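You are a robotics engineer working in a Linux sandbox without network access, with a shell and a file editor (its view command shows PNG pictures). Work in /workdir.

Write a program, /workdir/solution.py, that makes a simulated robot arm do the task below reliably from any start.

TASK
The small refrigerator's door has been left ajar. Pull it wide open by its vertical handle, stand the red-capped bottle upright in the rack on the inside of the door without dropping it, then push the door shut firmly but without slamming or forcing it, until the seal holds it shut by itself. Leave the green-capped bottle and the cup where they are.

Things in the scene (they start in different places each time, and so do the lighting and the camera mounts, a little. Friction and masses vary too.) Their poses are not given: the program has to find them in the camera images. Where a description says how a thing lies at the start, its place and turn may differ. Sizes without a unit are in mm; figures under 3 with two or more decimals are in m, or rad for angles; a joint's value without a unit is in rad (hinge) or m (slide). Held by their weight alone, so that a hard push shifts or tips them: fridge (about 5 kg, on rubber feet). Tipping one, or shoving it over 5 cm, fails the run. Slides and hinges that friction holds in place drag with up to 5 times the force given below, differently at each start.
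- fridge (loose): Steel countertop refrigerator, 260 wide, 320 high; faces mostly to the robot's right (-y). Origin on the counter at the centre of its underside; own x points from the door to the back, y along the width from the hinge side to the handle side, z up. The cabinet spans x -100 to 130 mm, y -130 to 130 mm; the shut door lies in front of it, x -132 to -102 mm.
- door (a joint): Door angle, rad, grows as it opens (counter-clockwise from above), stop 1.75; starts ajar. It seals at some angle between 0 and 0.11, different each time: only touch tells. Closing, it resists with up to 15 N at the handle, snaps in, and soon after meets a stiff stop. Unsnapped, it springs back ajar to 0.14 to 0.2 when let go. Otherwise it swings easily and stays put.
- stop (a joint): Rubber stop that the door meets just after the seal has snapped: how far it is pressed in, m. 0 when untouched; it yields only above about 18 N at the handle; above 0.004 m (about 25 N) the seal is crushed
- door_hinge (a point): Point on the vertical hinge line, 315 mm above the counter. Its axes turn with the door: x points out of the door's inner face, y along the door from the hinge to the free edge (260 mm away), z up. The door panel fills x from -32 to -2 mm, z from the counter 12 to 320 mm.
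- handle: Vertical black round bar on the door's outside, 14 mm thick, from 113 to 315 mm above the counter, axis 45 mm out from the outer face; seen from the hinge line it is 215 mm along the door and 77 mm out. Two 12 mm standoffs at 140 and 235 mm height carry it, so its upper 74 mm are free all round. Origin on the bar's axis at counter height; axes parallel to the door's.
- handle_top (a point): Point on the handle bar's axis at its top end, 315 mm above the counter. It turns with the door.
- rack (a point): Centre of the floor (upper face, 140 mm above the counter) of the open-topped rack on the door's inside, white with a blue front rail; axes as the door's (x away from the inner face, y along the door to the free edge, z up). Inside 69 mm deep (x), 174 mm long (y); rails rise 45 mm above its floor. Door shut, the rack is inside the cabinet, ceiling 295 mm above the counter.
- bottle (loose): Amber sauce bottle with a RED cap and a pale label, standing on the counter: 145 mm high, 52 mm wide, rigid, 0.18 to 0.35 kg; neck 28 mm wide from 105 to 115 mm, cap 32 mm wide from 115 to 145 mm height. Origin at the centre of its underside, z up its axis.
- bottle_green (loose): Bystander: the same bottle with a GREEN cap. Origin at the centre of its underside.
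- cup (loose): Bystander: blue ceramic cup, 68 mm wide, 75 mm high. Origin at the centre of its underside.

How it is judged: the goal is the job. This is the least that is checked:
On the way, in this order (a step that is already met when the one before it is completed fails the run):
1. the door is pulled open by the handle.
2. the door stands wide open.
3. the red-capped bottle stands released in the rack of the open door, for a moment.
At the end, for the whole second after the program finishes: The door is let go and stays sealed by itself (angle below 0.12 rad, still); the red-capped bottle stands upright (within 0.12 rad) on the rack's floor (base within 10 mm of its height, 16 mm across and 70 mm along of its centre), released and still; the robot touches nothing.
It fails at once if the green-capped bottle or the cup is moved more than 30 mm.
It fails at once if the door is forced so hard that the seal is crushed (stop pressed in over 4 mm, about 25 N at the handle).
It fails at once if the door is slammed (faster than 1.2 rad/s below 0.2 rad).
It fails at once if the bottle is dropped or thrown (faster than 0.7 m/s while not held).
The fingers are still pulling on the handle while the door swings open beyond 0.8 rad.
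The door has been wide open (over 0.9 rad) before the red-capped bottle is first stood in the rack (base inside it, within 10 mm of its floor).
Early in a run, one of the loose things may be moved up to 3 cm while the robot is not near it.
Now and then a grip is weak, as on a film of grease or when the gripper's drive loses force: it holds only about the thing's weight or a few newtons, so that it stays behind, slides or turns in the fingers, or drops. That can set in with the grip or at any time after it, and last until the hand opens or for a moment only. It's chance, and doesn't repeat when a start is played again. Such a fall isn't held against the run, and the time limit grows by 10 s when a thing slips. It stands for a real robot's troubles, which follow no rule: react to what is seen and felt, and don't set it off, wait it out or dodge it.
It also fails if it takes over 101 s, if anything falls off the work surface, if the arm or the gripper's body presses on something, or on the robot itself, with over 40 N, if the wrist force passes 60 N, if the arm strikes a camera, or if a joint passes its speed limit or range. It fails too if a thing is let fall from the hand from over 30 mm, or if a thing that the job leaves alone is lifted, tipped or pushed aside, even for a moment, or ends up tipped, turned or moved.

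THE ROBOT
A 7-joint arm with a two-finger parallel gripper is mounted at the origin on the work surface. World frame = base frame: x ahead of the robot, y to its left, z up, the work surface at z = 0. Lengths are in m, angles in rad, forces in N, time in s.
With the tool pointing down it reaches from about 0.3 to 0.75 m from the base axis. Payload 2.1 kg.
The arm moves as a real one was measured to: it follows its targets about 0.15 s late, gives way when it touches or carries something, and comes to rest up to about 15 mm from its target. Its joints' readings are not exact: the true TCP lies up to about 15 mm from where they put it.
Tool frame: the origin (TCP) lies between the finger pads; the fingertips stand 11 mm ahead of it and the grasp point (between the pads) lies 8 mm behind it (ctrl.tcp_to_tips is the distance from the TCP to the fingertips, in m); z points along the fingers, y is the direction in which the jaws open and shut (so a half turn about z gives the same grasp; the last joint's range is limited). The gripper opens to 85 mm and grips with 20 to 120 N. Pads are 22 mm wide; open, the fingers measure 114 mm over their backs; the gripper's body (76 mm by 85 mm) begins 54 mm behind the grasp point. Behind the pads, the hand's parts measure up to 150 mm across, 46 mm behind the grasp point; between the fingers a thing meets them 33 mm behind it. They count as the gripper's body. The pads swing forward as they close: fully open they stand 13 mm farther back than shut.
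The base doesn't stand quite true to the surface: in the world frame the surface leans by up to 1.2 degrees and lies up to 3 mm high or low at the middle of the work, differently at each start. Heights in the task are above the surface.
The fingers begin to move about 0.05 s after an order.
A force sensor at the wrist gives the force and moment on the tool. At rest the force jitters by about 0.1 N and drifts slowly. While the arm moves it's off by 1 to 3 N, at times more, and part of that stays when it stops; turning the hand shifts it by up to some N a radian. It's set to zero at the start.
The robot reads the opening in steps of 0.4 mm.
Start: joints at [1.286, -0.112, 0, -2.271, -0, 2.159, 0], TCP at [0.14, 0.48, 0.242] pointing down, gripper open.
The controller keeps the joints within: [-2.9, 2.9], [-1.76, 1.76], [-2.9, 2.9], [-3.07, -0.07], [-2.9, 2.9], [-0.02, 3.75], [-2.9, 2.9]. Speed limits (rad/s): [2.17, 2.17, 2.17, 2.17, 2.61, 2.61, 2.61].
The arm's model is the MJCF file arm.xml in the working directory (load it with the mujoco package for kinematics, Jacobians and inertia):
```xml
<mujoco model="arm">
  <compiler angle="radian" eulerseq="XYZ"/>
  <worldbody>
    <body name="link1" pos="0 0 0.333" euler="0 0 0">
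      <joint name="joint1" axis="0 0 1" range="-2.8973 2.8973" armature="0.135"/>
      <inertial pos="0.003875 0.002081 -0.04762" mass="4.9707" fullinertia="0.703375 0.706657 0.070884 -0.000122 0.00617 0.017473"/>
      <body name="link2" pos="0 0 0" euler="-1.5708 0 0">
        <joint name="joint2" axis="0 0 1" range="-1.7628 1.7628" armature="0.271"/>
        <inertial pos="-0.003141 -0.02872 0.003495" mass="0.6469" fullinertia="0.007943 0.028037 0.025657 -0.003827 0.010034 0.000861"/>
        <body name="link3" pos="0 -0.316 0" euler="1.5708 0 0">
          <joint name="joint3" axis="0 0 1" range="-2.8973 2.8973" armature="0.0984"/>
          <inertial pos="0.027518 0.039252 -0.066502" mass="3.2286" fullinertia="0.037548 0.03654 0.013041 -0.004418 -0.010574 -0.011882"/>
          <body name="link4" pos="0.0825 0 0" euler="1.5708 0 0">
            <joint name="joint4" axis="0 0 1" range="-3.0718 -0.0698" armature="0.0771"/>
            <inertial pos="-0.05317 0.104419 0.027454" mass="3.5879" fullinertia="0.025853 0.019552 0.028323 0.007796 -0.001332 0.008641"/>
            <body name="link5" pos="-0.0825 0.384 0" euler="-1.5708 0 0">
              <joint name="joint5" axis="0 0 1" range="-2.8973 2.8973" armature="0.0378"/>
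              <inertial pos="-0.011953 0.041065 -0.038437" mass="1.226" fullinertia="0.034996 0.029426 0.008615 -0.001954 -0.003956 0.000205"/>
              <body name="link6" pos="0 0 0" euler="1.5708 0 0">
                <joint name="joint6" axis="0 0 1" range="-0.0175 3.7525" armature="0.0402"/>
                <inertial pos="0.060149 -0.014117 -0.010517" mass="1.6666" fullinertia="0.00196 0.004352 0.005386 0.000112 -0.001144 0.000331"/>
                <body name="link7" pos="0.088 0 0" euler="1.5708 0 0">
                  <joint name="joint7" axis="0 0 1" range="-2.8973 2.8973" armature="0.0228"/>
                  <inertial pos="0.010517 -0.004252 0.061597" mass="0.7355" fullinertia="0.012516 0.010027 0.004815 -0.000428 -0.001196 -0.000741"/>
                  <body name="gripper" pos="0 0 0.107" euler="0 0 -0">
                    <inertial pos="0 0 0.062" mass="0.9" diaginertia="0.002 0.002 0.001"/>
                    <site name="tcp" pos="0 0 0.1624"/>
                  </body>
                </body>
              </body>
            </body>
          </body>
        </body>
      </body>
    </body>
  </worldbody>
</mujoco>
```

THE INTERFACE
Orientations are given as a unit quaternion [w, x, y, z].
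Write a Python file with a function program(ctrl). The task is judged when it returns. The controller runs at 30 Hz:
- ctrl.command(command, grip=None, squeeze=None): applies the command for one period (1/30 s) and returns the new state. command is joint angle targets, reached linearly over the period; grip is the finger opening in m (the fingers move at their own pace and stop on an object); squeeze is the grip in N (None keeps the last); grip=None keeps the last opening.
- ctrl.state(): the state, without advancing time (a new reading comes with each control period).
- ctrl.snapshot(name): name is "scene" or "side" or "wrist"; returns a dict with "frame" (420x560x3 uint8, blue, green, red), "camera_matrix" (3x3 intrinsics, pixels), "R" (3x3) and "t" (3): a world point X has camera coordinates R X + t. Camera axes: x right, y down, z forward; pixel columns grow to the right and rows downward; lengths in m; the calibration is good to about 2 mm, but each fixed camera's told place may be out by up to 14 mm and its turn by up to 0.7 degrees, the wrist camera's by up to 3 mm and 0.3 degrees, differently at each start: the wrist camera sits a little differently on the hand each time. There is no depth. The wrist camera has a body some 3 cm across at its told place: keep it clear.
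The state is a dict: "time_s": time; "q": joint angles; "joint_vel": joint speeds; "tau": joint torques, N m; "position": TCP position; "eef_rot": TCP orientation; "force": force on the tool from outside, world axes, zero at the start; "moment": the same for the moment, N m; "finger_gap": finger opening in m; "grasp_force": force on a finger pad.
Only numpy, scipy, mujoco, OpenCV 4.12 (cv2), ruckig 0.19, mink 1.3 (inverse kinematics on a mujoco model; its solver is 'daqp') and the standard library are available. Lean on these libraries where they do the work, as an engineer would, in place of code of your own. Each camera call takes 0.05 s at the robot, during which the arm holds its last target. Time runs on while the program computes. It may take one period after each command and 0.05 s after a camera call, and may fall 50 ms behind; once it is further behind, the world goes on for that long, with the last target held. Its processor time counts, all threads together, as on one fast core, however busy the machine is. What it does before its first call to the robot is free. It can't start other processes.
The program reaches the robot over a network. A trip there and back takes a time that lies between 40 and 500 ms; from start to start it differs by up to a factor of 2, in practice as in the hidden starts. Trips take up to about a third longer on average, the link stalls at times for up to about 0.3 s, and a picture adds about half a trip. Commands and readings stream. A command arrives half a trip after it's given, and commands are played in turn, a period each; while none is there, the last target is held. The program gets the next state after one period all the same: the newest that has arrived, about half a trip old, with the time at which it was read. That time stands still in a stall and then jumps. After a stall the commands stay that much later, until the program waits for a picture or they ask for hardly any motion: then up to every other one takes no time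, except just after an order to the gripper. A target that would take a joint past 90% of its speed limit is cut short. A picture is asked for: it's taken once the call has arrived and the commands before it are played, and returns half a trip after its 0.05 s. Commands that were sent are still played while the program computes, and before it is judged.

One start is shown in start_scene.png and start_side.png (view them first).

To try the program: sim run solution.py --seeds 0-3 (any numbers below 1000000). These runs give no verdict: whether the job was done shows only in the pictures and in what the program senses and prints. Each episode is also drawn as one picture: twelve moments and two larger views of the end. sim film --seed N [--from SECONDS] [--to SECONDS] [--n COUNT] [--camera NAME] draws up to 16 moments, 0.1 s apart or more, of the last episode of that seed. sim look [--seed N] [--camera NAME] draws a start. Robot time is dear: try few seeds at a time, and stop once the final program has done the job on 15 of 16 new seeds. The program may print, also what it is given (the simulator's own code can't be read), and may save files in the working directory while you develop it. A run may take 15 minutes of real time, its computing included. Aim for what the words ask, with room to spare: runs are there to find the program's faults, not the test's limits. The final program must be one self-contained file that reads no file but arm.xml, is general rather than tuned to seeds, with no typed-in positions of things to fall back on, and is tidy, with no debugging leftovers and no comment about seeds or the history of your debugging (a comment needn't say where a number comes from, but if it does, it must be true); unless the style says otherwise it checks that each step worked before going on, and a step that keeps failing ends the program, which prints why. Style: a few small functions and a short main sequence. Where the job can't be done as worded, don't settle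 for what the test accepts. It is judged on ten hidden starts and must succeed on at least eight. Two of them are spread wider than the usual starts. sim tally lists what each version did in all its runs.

View /workdir/start_scene.png

View /workdir/start_side.png

```bash
cd /workdir; ls -la; sim --help; sim run --help; sim look --help; sim film --help; nproc; python -V
```

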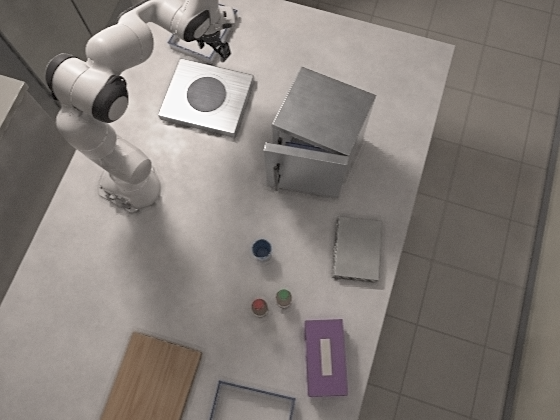

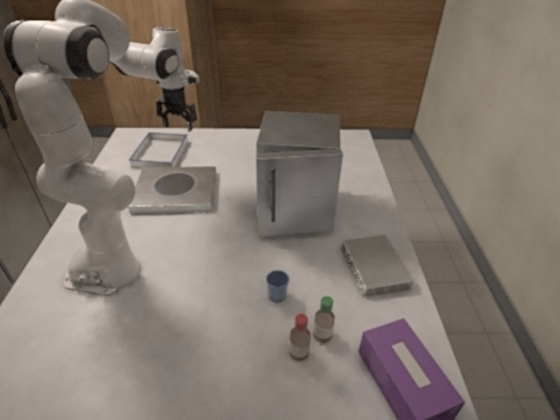

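```text
total 588
drwxr-xr-x  3 agent agent   4096 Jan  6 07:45 .
drwxr-xr-x 23 root  root    4096 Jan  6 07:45 ..
-rw-r--r--  1 agent agent   2535 Jan  1  1970 arm.xml
drwxr-xr-x  2 agent agent   4096 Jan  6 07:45 pics
-rw-r--r--  1 agent agent 303053 Jan  1  1970 start_scene.png
-rw-r--r--  1 agent agent 280762 Jan  1  1970 start_side.png
usage: sim [-h] {run,look,film,tally} ...

positional arguments:
  {run,look,film,tally}

options:
  -h, --help            show this help message and exit
usage: sim run [-h] [--seeds SEEDS] [--film] program

positional arguments:
  program

options:
  -h, --help     show this help message and exit
  --seeds SEEDS
  --film
usage: sim look [-h] [--seed SEED] [--camera CAMERA]

options:
  -h, --help       show this help message and exit
  --seed SEED
  --camera CAMERA
usage: sim film [-h] [--seed SEED] [--from START] [--to STOP] [--n N]
                [--camera CAMERA]

options:
  -h, --help       show this help message and exit
  --seed SEED
  --from START
  --to STOP
  --n N
  --camera CAMERA
4
Python 3.13.15
```

```bash
cd /workdir; for s in 0 1 2; do sim look --seed $s; done; sim look --seed 0 --camera wrist; ls pics; sim tally; python -c "import matplotlib" ; pip list 2>/dev/null
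```

```text
picture: /workdir/pics/look_1.png
picture: /workdir/pics/look_2.png
picture: /workdir/pics/look_3.png
picture: /workdir/pics/look_4.png
look_1.png
look_2.png
look_3.png
look_4.png
no runs yet
Traceback (most recent call last):
  File "<string>", line 1, in <module>
    import matplotlib
ModuleNotFoundError: No module named 'matplotlib'
```

View /workdir/pics/look_1.png

View /workdir/pics/look_2.png

View /workdir/pics/look_3.png

View /workdir/pics/look_4.png

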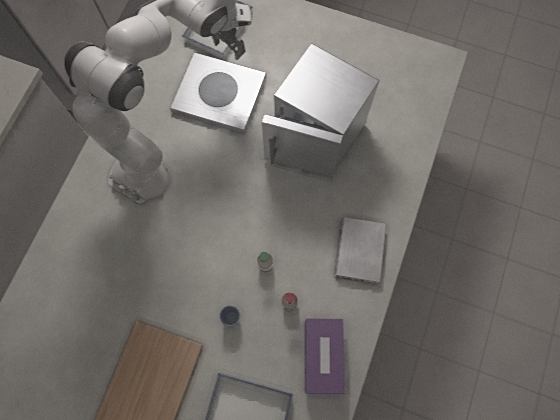

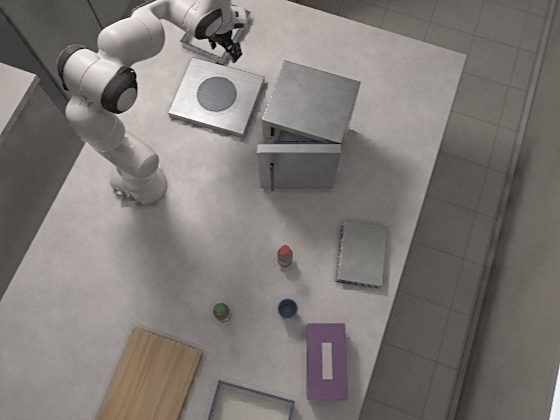

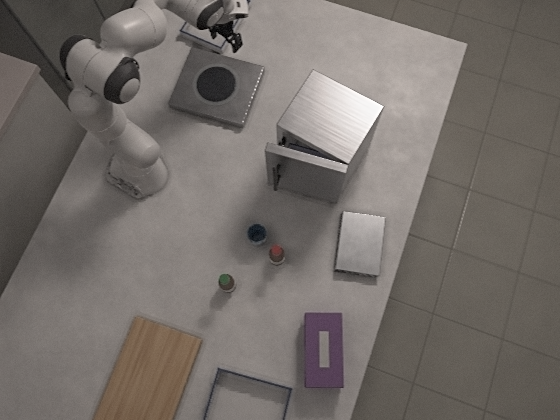

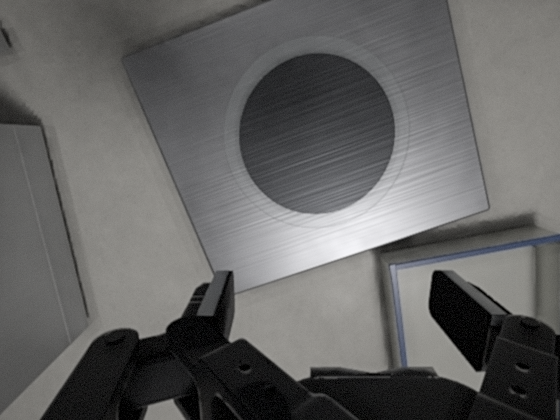

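```bash
cd /workdir; mkdir -p data; cat > probe.py <<'E'
import numpy as np, pickle, time, os
def program(ctrl):
    s=ctrl.state(); print(s, ctrl.tcp_to_tips, [a for a in dir(ctrl) if not a.startswith('_')])
    out={}
    for n in ['scene','side','wrist']:
        out[n]=ctrl.snapshot(n); print(n,ctrl.state()['time_s'])
    out['s']=ctrl.state()
    k=len(os.listdir('data'))
    pickle.dump(out,open(f'data/p{time.time_ns()}.pkl','wb'))
E
sim run probe.py --seeds 0-1; ls data
```

```text
seed 0: ran (1.92 s)
  peaks (forces smoothed over 0.04 s; joint_speed as a share of its limit): {'wrist_N': 0.03, 'joint_speed': 0.0}
  printed:
    {'time_s': 0.0, 'q': array([ 1.28597014e+00, -1.07428760e-01,  5.71564421e-05, -2.27008554e+00,
           -3.80530382e-07,  2.15917869e+00,  5.64965973e-05]), 'joint_vel': array([-0.00378679, -0.0018223 , -0.00304254, -0.00032364,  0.0021575 ,
            0.00607498,  0.00030715]), 'tau': array([-1.28710482e-01, -2.73626196e+01, -1.97603898e-01,  2.27931443e+01,
            5.69505451e-01,  2.52665741e+00, -1.98495713e-02]), 'position': array([0.1404448 , 0.47978156, 0.24055087]), 'eef_rot': array([ 0.00104537,  0.80030815,  0.59958639, -0.00138978]), 'force': array([0., 0., 0.]), 'moment': array([-0.00317701, -0.00205501, -0.00477873]), 'grasp_force': 0.0, 'finger_gap': 0.085579} 0.011 ['PlanningError', 'command', 'snapshot', 'state', 'tcp_to_tips']
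    scene 0.1583
    side 0.3667
    wrist 0.5667
seed 1: ran (2.07 s)
  peaks (forces smoothed over 0.04 s; joint_speed as a share of its limit): {'wrist_N': 0.09, 'joint_speed': 0.0}
  printed:
    {'time_s': 0.0, 'q': array([ 1.28600614e+00, -1.07365586e-01,  7.27116085e-06, -2.27011426e+00,
            9.93875367e-06,  2.15928266e+00, -1.53946023e-05]), 'joint_vel': array([-0.00310491, -0.00015649,  0.00430183,  0.00346264,  0.00234452,
            0.00315904,  0.00157822]), 'tau': array([-4.63944973e-01, -2.69169773e+01, -5.43830079e-01,  2.29892895e+01,
            6.11025107e-01,  2.57867112e+00, -1.91000346e-02]), 'position': array([0.140452  , 0.47979015, 0.24051537]), 'eef_rot': array([ 0.00103611,  0.8002924 ,  0.59960743, -0.00138917]), 'force': array([0., 0., 0.]), 'moment': array([ 0.0047157 , -0.01078929,  0.00319212]), 'grasp_force': 0.0, 'finger_gap': 0.085579} 0.011 ['PlanningError', 'command', 'snapshot', 'state', 'tcp_to_tips']
    scene 0.1833
    side 0.45
    wrist 0.7
2 run
p1799221630466971308.pkl
p1799221630682472305.pkl
```

```bash
cd /workdir; sim run probe.py --seeds 2-11 >/dev/null; python - <<'E'
import pickle,glob,numpy as np,cv2
from scipy.spatial.transform import Rotation as Ro
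np.set_printoptions(precision=4,suppress=True)
fs=sorted(glob.glob('data/p*.pkl'))
for i,f in enumerate(fs):
    d=pickle.load(open(f,'rb'))
    for n in ['scene','side','wrist']:
        c=d[n]; 
        if i<3: print(n,c['camera_matrix'][[0,1,0,1],[0,1,2,2]],-c['R'].T@c['t'],c['R'][2], list(c))
    s=d['s'];R=Ro.from_quat(s['eef_rot'],scalar_first=True).as_matrix()
    c=d['wrist']
    print(i,s['time_s'],R.T@(-c['R'].T@c['t']-s['position']), (R.T@c['R'].T).ravel())
ds=[pickle.load(open(f,'rb')) for f in fs]
for n in ['scene','side']:
    cv2.imwrite(f'pics/m_{n}.png',np.vstack([np.hstack([d[n]['frame'][:400,130:480] for d in ds[k:k+4]]) for k in (0,4,8)]))
E
```

View /workdir/pics/m_scene.png

View /workdir/pics/m_side.png

```text
scene [541.0591 541.0591 282.0727 201.5585] [ 0.6954 -0.4978  1.8743] [-0.114   0.3068 -0.9449] ['frame', 'camera_matrix', 'R', 't']
side [400.4016 400.4016 278.9285 211.7992] [ 0.4748 -0.8642  0.8981] [ 0.0334  0.7845 -0.6192] ['frame', 'camera_matrix', 'R', 't']
wrist [324.6169 324.6169 279.7746 216.0577] [0.1429 0.4089 0.3724] [ 0.0728  0.2484 -0.9659] ['frame', 'camera_matrix', 'R', 't']
0 0.5667 [-0.0678  0.0223 -0.1316] [-0.0001  0.965   0.2621 -1.     -0.0002  0.0001  0.0001 -0.2621  0.965 ]
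scene [541.0591 541.0591 282.0727 201.5585] [ 0.7313 -0.494   1.8285] [-0.1265  0.315  -0.9406] ['frame', 'camera_matrix', 'R', 't']
side [400.4016 400.4016 278.9285 211.7992] [ 0.4896 -0.8397  0.922 ] [ 0.0256  0.7661 -0.6422] ['frame', 'camera_matrix', 'R', 't']
wrist [324.6169 324.6169 279.7746 216.0577] [0.1429 0.4089 0.3724] [ 0.0728  0.2484 -0.9659] ['frame', 'camera_matrix', 'R', 't']
1 0.7 [-0.0678  0.0223 -0.1316] [-0.0001  0.965   0.2622 -1.     -0.0001  0.0001  0.0001 -0.2622  0.965 ]
scene [541.0591 541.0591 282.0727 201.5585] [ 0.705  -0.49    1.8483] [-0.1094  0.3028 -0.9468] ['frame', 'camera_matrix', 'R', 't']
side [400.4016 400.4016 278.9285 211.7992] [ 0.4695 -0.8448  0.931 ] [ 0.0553  0.7617 -0.6456] ['frame', 'camera_matrix', 'R', 't']
wrist [324.6169 324.6169 279.7746 216.0577] [0.1429 0.4089 0.3724] [ 0.0728  0.2484 -0.9659] ['frame', 'camera_matrix', 'R', 't']
2 0.8167 [-0.0678  0.0223 -0.1317] [-0.0001  0.965   0.2622 -1.     -0.0002  0.0001  0.0001 -0.2622  0.965 ]
3 0.6167 [-0.0678  0.0222 -0.1316] [-0.0003  0.965   0.2621 -1.     -0.0003  0.0001  0.0002 -0.2621  0.965 ]
4 0.725 [-0.0678  0.0222 -0.1317] [-0.0001  0.965   0.2622 -1.     -0.0001  0.      0.0001 -0.2622  0.965 ]
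5 0.8583 [-0.0678  0.0223 -0.1317] [-0.0002  0.965   0.2622 -1.     -0.0002  0.0001  0.0001 -0.2622  0.965 ]
6 0.6333 [-0.0678  0.0223 -0.1317] [-0.0001  0.965   0.2622 -1.     -0.0002  0.0001  0.0002 -0.2622  0.965 ]
7 0.95 [-0.0678  0.0222 -0.1317] [-0.0002  0.965   0.2622 -1.     -0.0003  0.      0.0001 -0.2622  0.965 ]
8 0.6583 [-0.0678  0.0223 -0.1317] [-0.0002  0.965   0.2622 -1.     -0.0002  0.0001  0.0001 -0.2622  0.965 ]
9 0.6417 [-0.0678  0.0223 -0.1317] [-0.0001  0.965   0.2622 -1.     -0.0001  0.0001  0.0001 -0.2622  0.965 ]
10 0.7333 [-0.0678  0.0223 -0.1316] [-0.0001  0.965   0.2621 -1.     -0.0001  0.      0.0001 -0.2621  0.965 ]
11 0.6 [-0.0678  0.0223 -0.1317] [-0.      0.965   0.2622 -1.     -0.0001  0.0001  0.0001 -0.2622  0.965 ]
```

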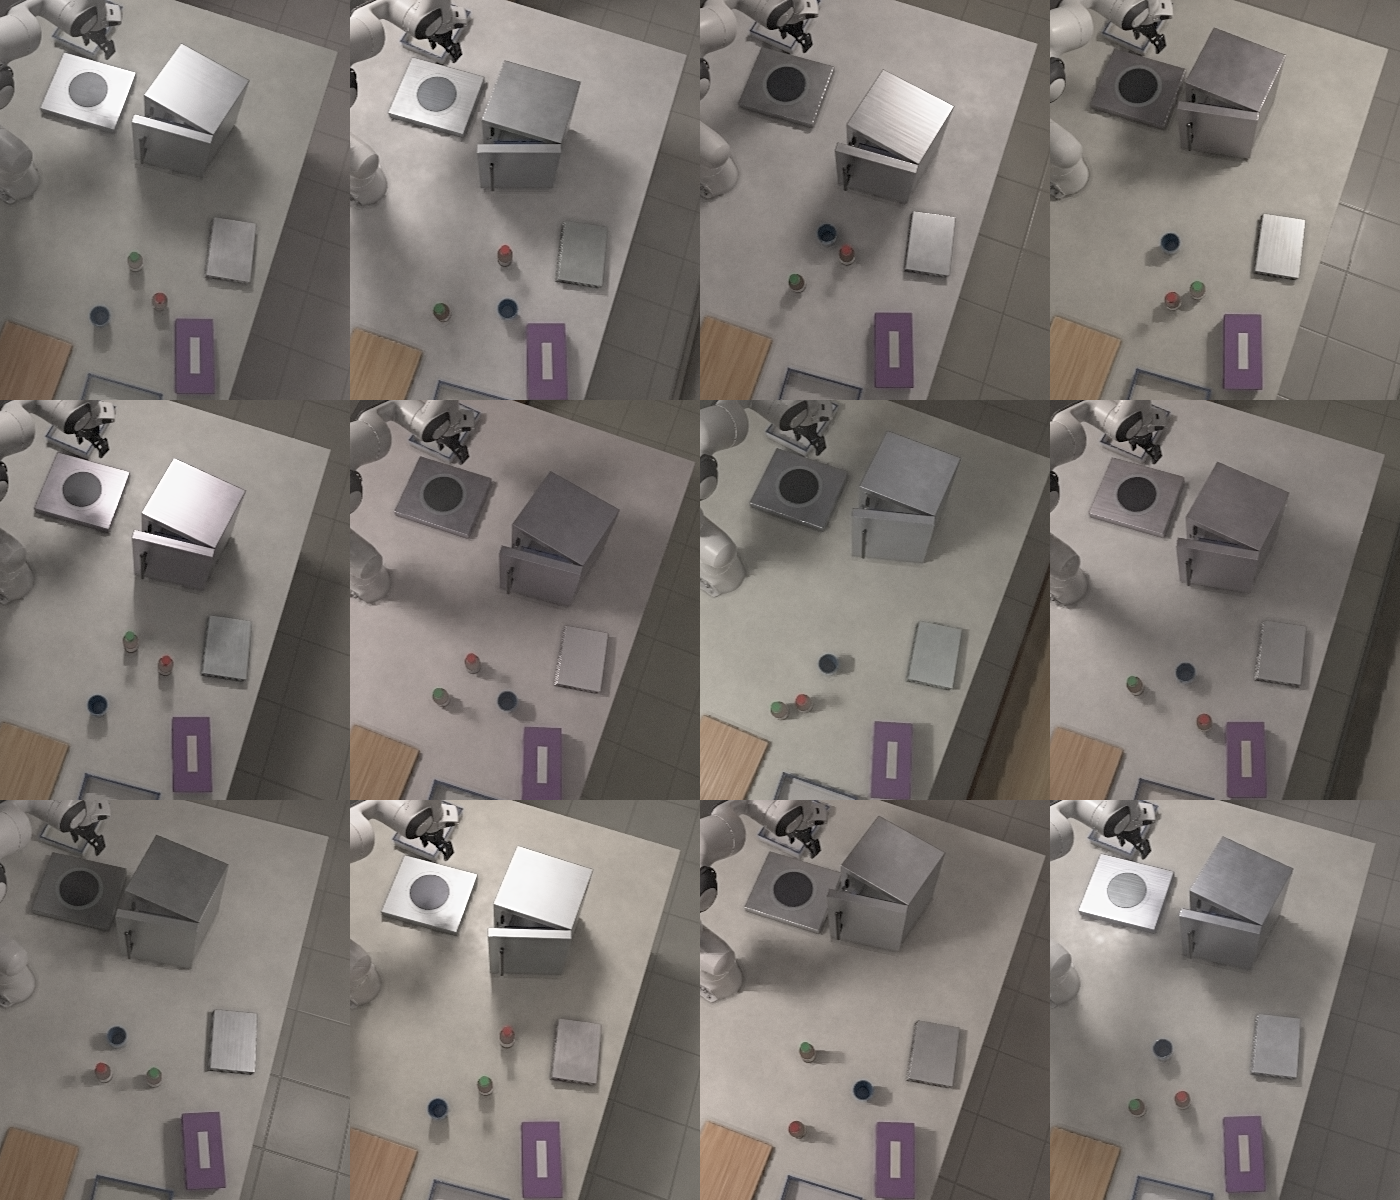

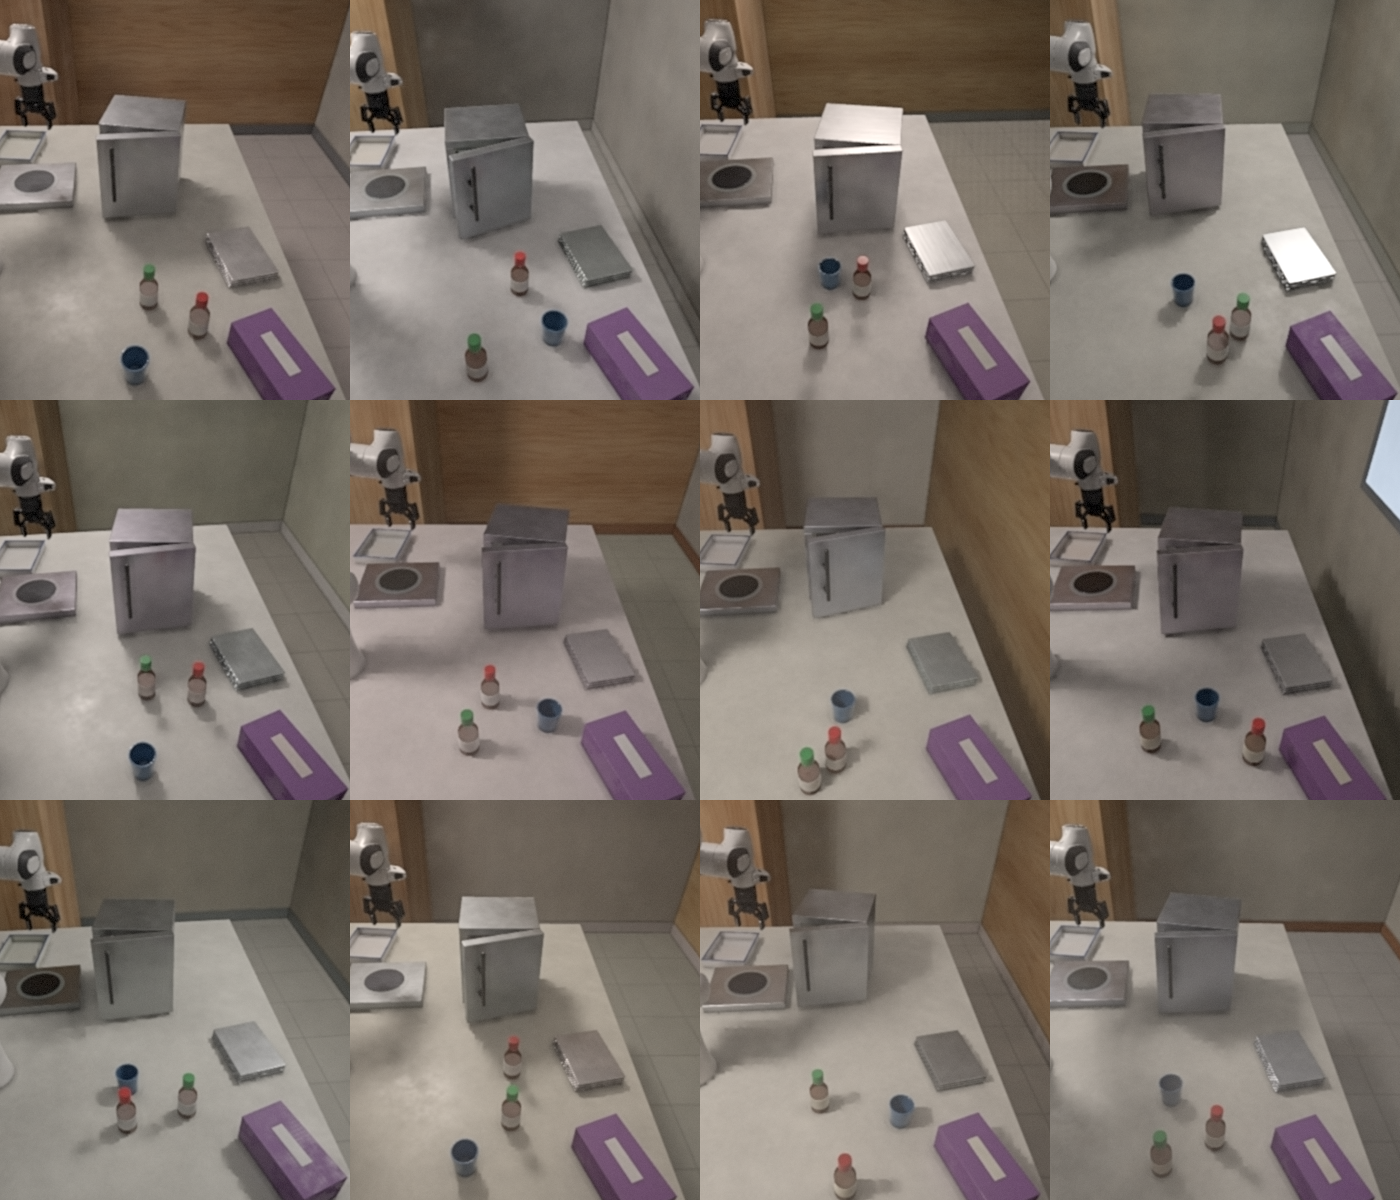

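```bash
cd /workdir; cat > vis.py <<'E'
import cv2, numpy as np
from scipy.ndimage import map_coordinates
from scipy.optimize import least_squares

TOP = 0.320
CABINET = np.array([[0.0, 0.0, 0.008], [0.230, 0.260, TOP]])
PANEL = np.array([[-0.032, 0.0, 0.012], [-0.002, 0.260, TOP]])
HANDLE = np.array([-0.077, 0.215, 0.315])

def rot_z(a):
    c, s = np.cos(a), np.sin(a)
    return np.array([[c, -s, 0], [s, c, 0], [0, 0, 1.0]])

class View:
    def __init__(self, shot):
        self.frame, self.K, self.R, self.t = shot["frame"], shot["camera_matrix"], shot["R"], shot["t"]
        self.eye = -self.R.T @ self.t
        self.grey = np.log(cv2.cvtColor(self.frame, cv2.COLOR_BGR2GRAY).astype(np.float32) + 20)
    def project(self, points):
        p = (points @ self.R.T + self.t) @ self.K.T
        return p[..., :2] / np.maximum(p[..., 2:], 1e-3)
    def lift(self, pixel, z):
        ray = self.R.T @ np.linalg.solve(self.K, [pixel[0], pixel[1], 1.0])
        return self.eye + ray * (z - self.eye[2]) / ray[2]

def search_fridge(view):
    cell=0.004
    x0,y0,n=0.1,-0.3,225
    M=np.array([[cell,0,x0],[0,cell,y0],[0,0,TOP]])
    H=view.K@(view.R@M+np.outer(view.t,[0,0,1]))
    plan=cv2.warpPerspective(view.grey,H,(n,n),flags=cv2.INTER_LINEAR|cv2.WARP_INVERSE_MAP,borderMode=cv2.BORDER_REPLICATE)
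    plan=cv2.GaussianBlur(plan,(0,0),0.7)
    gx,gy=cv2.Sobel(plan,-1,1,0)/8,cv2.Sobel(plan,-1,0,1)/8
    def outline(box,yaw):
        Rm=rot_z(yaw)[:2,:2]; total=0
        (xa,ya,_),(xb,yb,_)=box
        for axis,sides in ((0,[((xa,ya),(xa,yb)),((xb,ya),(xb,yb))]),(1,[((xa,ya),(xb,ya)),((xa,yb),(xb,yb))])):
            d=Rm[:,axis]
            across=np.abs(gx*d[0]+gy*d[1]); along=np.abs(gy*d[0]-gx*d[1])
            e=np.tanh(np.maximum(across-along,0)/0.03).astype(np.float32)
            k=np.zeros((181,181),np.uint8)
            for a,b in sides:
                pa,pb=[tuple(np.round((Rm@p/cell+90)*16).astype(int)) for p in (a,b)]
                cv2.line(k,pa,pb,255,1,cv2.LINE_AA,4)
            total=total+cv2.filter2D(e,-1,k.astype(np.float32)/255,borderType=cv2.BORDER_CONSTANT)
        return total
    yaws=np.pi/2+np.arange(-0.7,0.71,0.035)
    dy=np.pi/2+np.arange(-0.7,1.4,0.035)
    doors=np.array([cv2.dilate(outline(PANEL,a),np.ones((3,3))) for a in dy])
    best=(-1,)
    for i,yaw in enumerate(yaws):
        s=outline(CABINET,yaw)+doors[i+3:i+21]
        k,r,c=np.unravel_index(s.argmax(),s.shape)
        if s[k,r,c]>best[0]: best=(s[k,r,c],np.array([x0+c*cell,y0+r*cell,0,yaw,dy[i+3+k]]))
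    return best

def box_edges(box):
    out=[]
    for ax in range(3):
        o=[a for a in range(3) if a!=ax]
        for i in (0,1):
            for j in (0,1):
                a=box[0].copy(); a[o[0]]=box[i][o[0]]; a[o[1]]=box[j][o[1]]
                b=a.copy(); b[ax]=box[1][ax]; out.append((a,b))
    return out
def draw(view,pose,scale=2):
    im=cv2.resize(view.frame,None,fx=scale,fy=scale,interpolation=cv2.INTER_CUBIC)
    for segs,yaw,col in ((box_edges(CABINET),pose[3],(0,255,0)),(box_edges(PANEL)+[(HANDLE,HANDLE*[1,1,0]+[0,0,.113])],pose[4],(0,255,255))):
        for a,b in segs:
            P=view.project(np.linspace(a,b,25)@rot_z(yaw).T+pose[:3])
            for p in P:
                if np.abs(p).max()<3000: cv2.circle(im,tuple(np.round((p+.5)*scale-.5).astype(int)),1,col,-1)
    return im
E
python - <<'E'
import pickle,glob,time
from vis import *
np.set_printoptions(precision=3,suppress=True)
ims=[]
for f in sorted(glob.glob('data/p*.pkl')):
    d=pickle.load(open(f,'rb')); v=View(d['scene']); t=time.process_time()
    s,p=search_fridge(v); print(s,p[:2],p[3]-np.pi/2,p[4]-p[3],time.process_time()-t)
    ims.append(draw(v,p)[40:440,440:840])
cv2.imwrite('pics/m.png',np.vstack([np.hstack(ims[k:k+4]) for k in (0,4,8)]))
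E
```

View /workdir/pics/m.png

```text
509.9182 [0.608 0.288] -0.20999999999999952 0.28000000000000025 0.9168557900000001
484.07086 [0.632 0.256] 0.035000000000000586 0.3150000000000004 0.7858672099999999
480.15378 [0.672 0.188] -0.17499999999999938 0.2450000000000001 0.8010183499999997
485.22168 [0.588 0.328] -0.034999999999999254 0.2450000000000001 0.7898702590000002
499.45905 [0.648 0.216] -0.13999999999999946 0.24500000000000033 0.7253268200000003
452.95557 [0.684 0.228] -0.17499999999999938 0.28000000000000025 0.7350062399999997
377.8084 [0.66  0.332] 6.661338147750939e-16 0.28000000000000025 0.7456627300000003
458.97632 [0.636 0.236] -0.10499999999999954 0.28000000000000025 0.7630359800000006
432.67328 [0.572 0.28 ] -0.17499999999999938 0.2450000000000001 0.7627731290000002
492.9947 [0.656 0.32 ] -0.034999999999999254 0.3500000000000003 0.76764717
358.8646 [0.536 0.352] -0.17499999999999938 0.31500000000000017 0.7839746900000009
449.77988 [0.656 0.32 ] -0.17499999999999938 0.2450000000000001 0.7988950599999995
```

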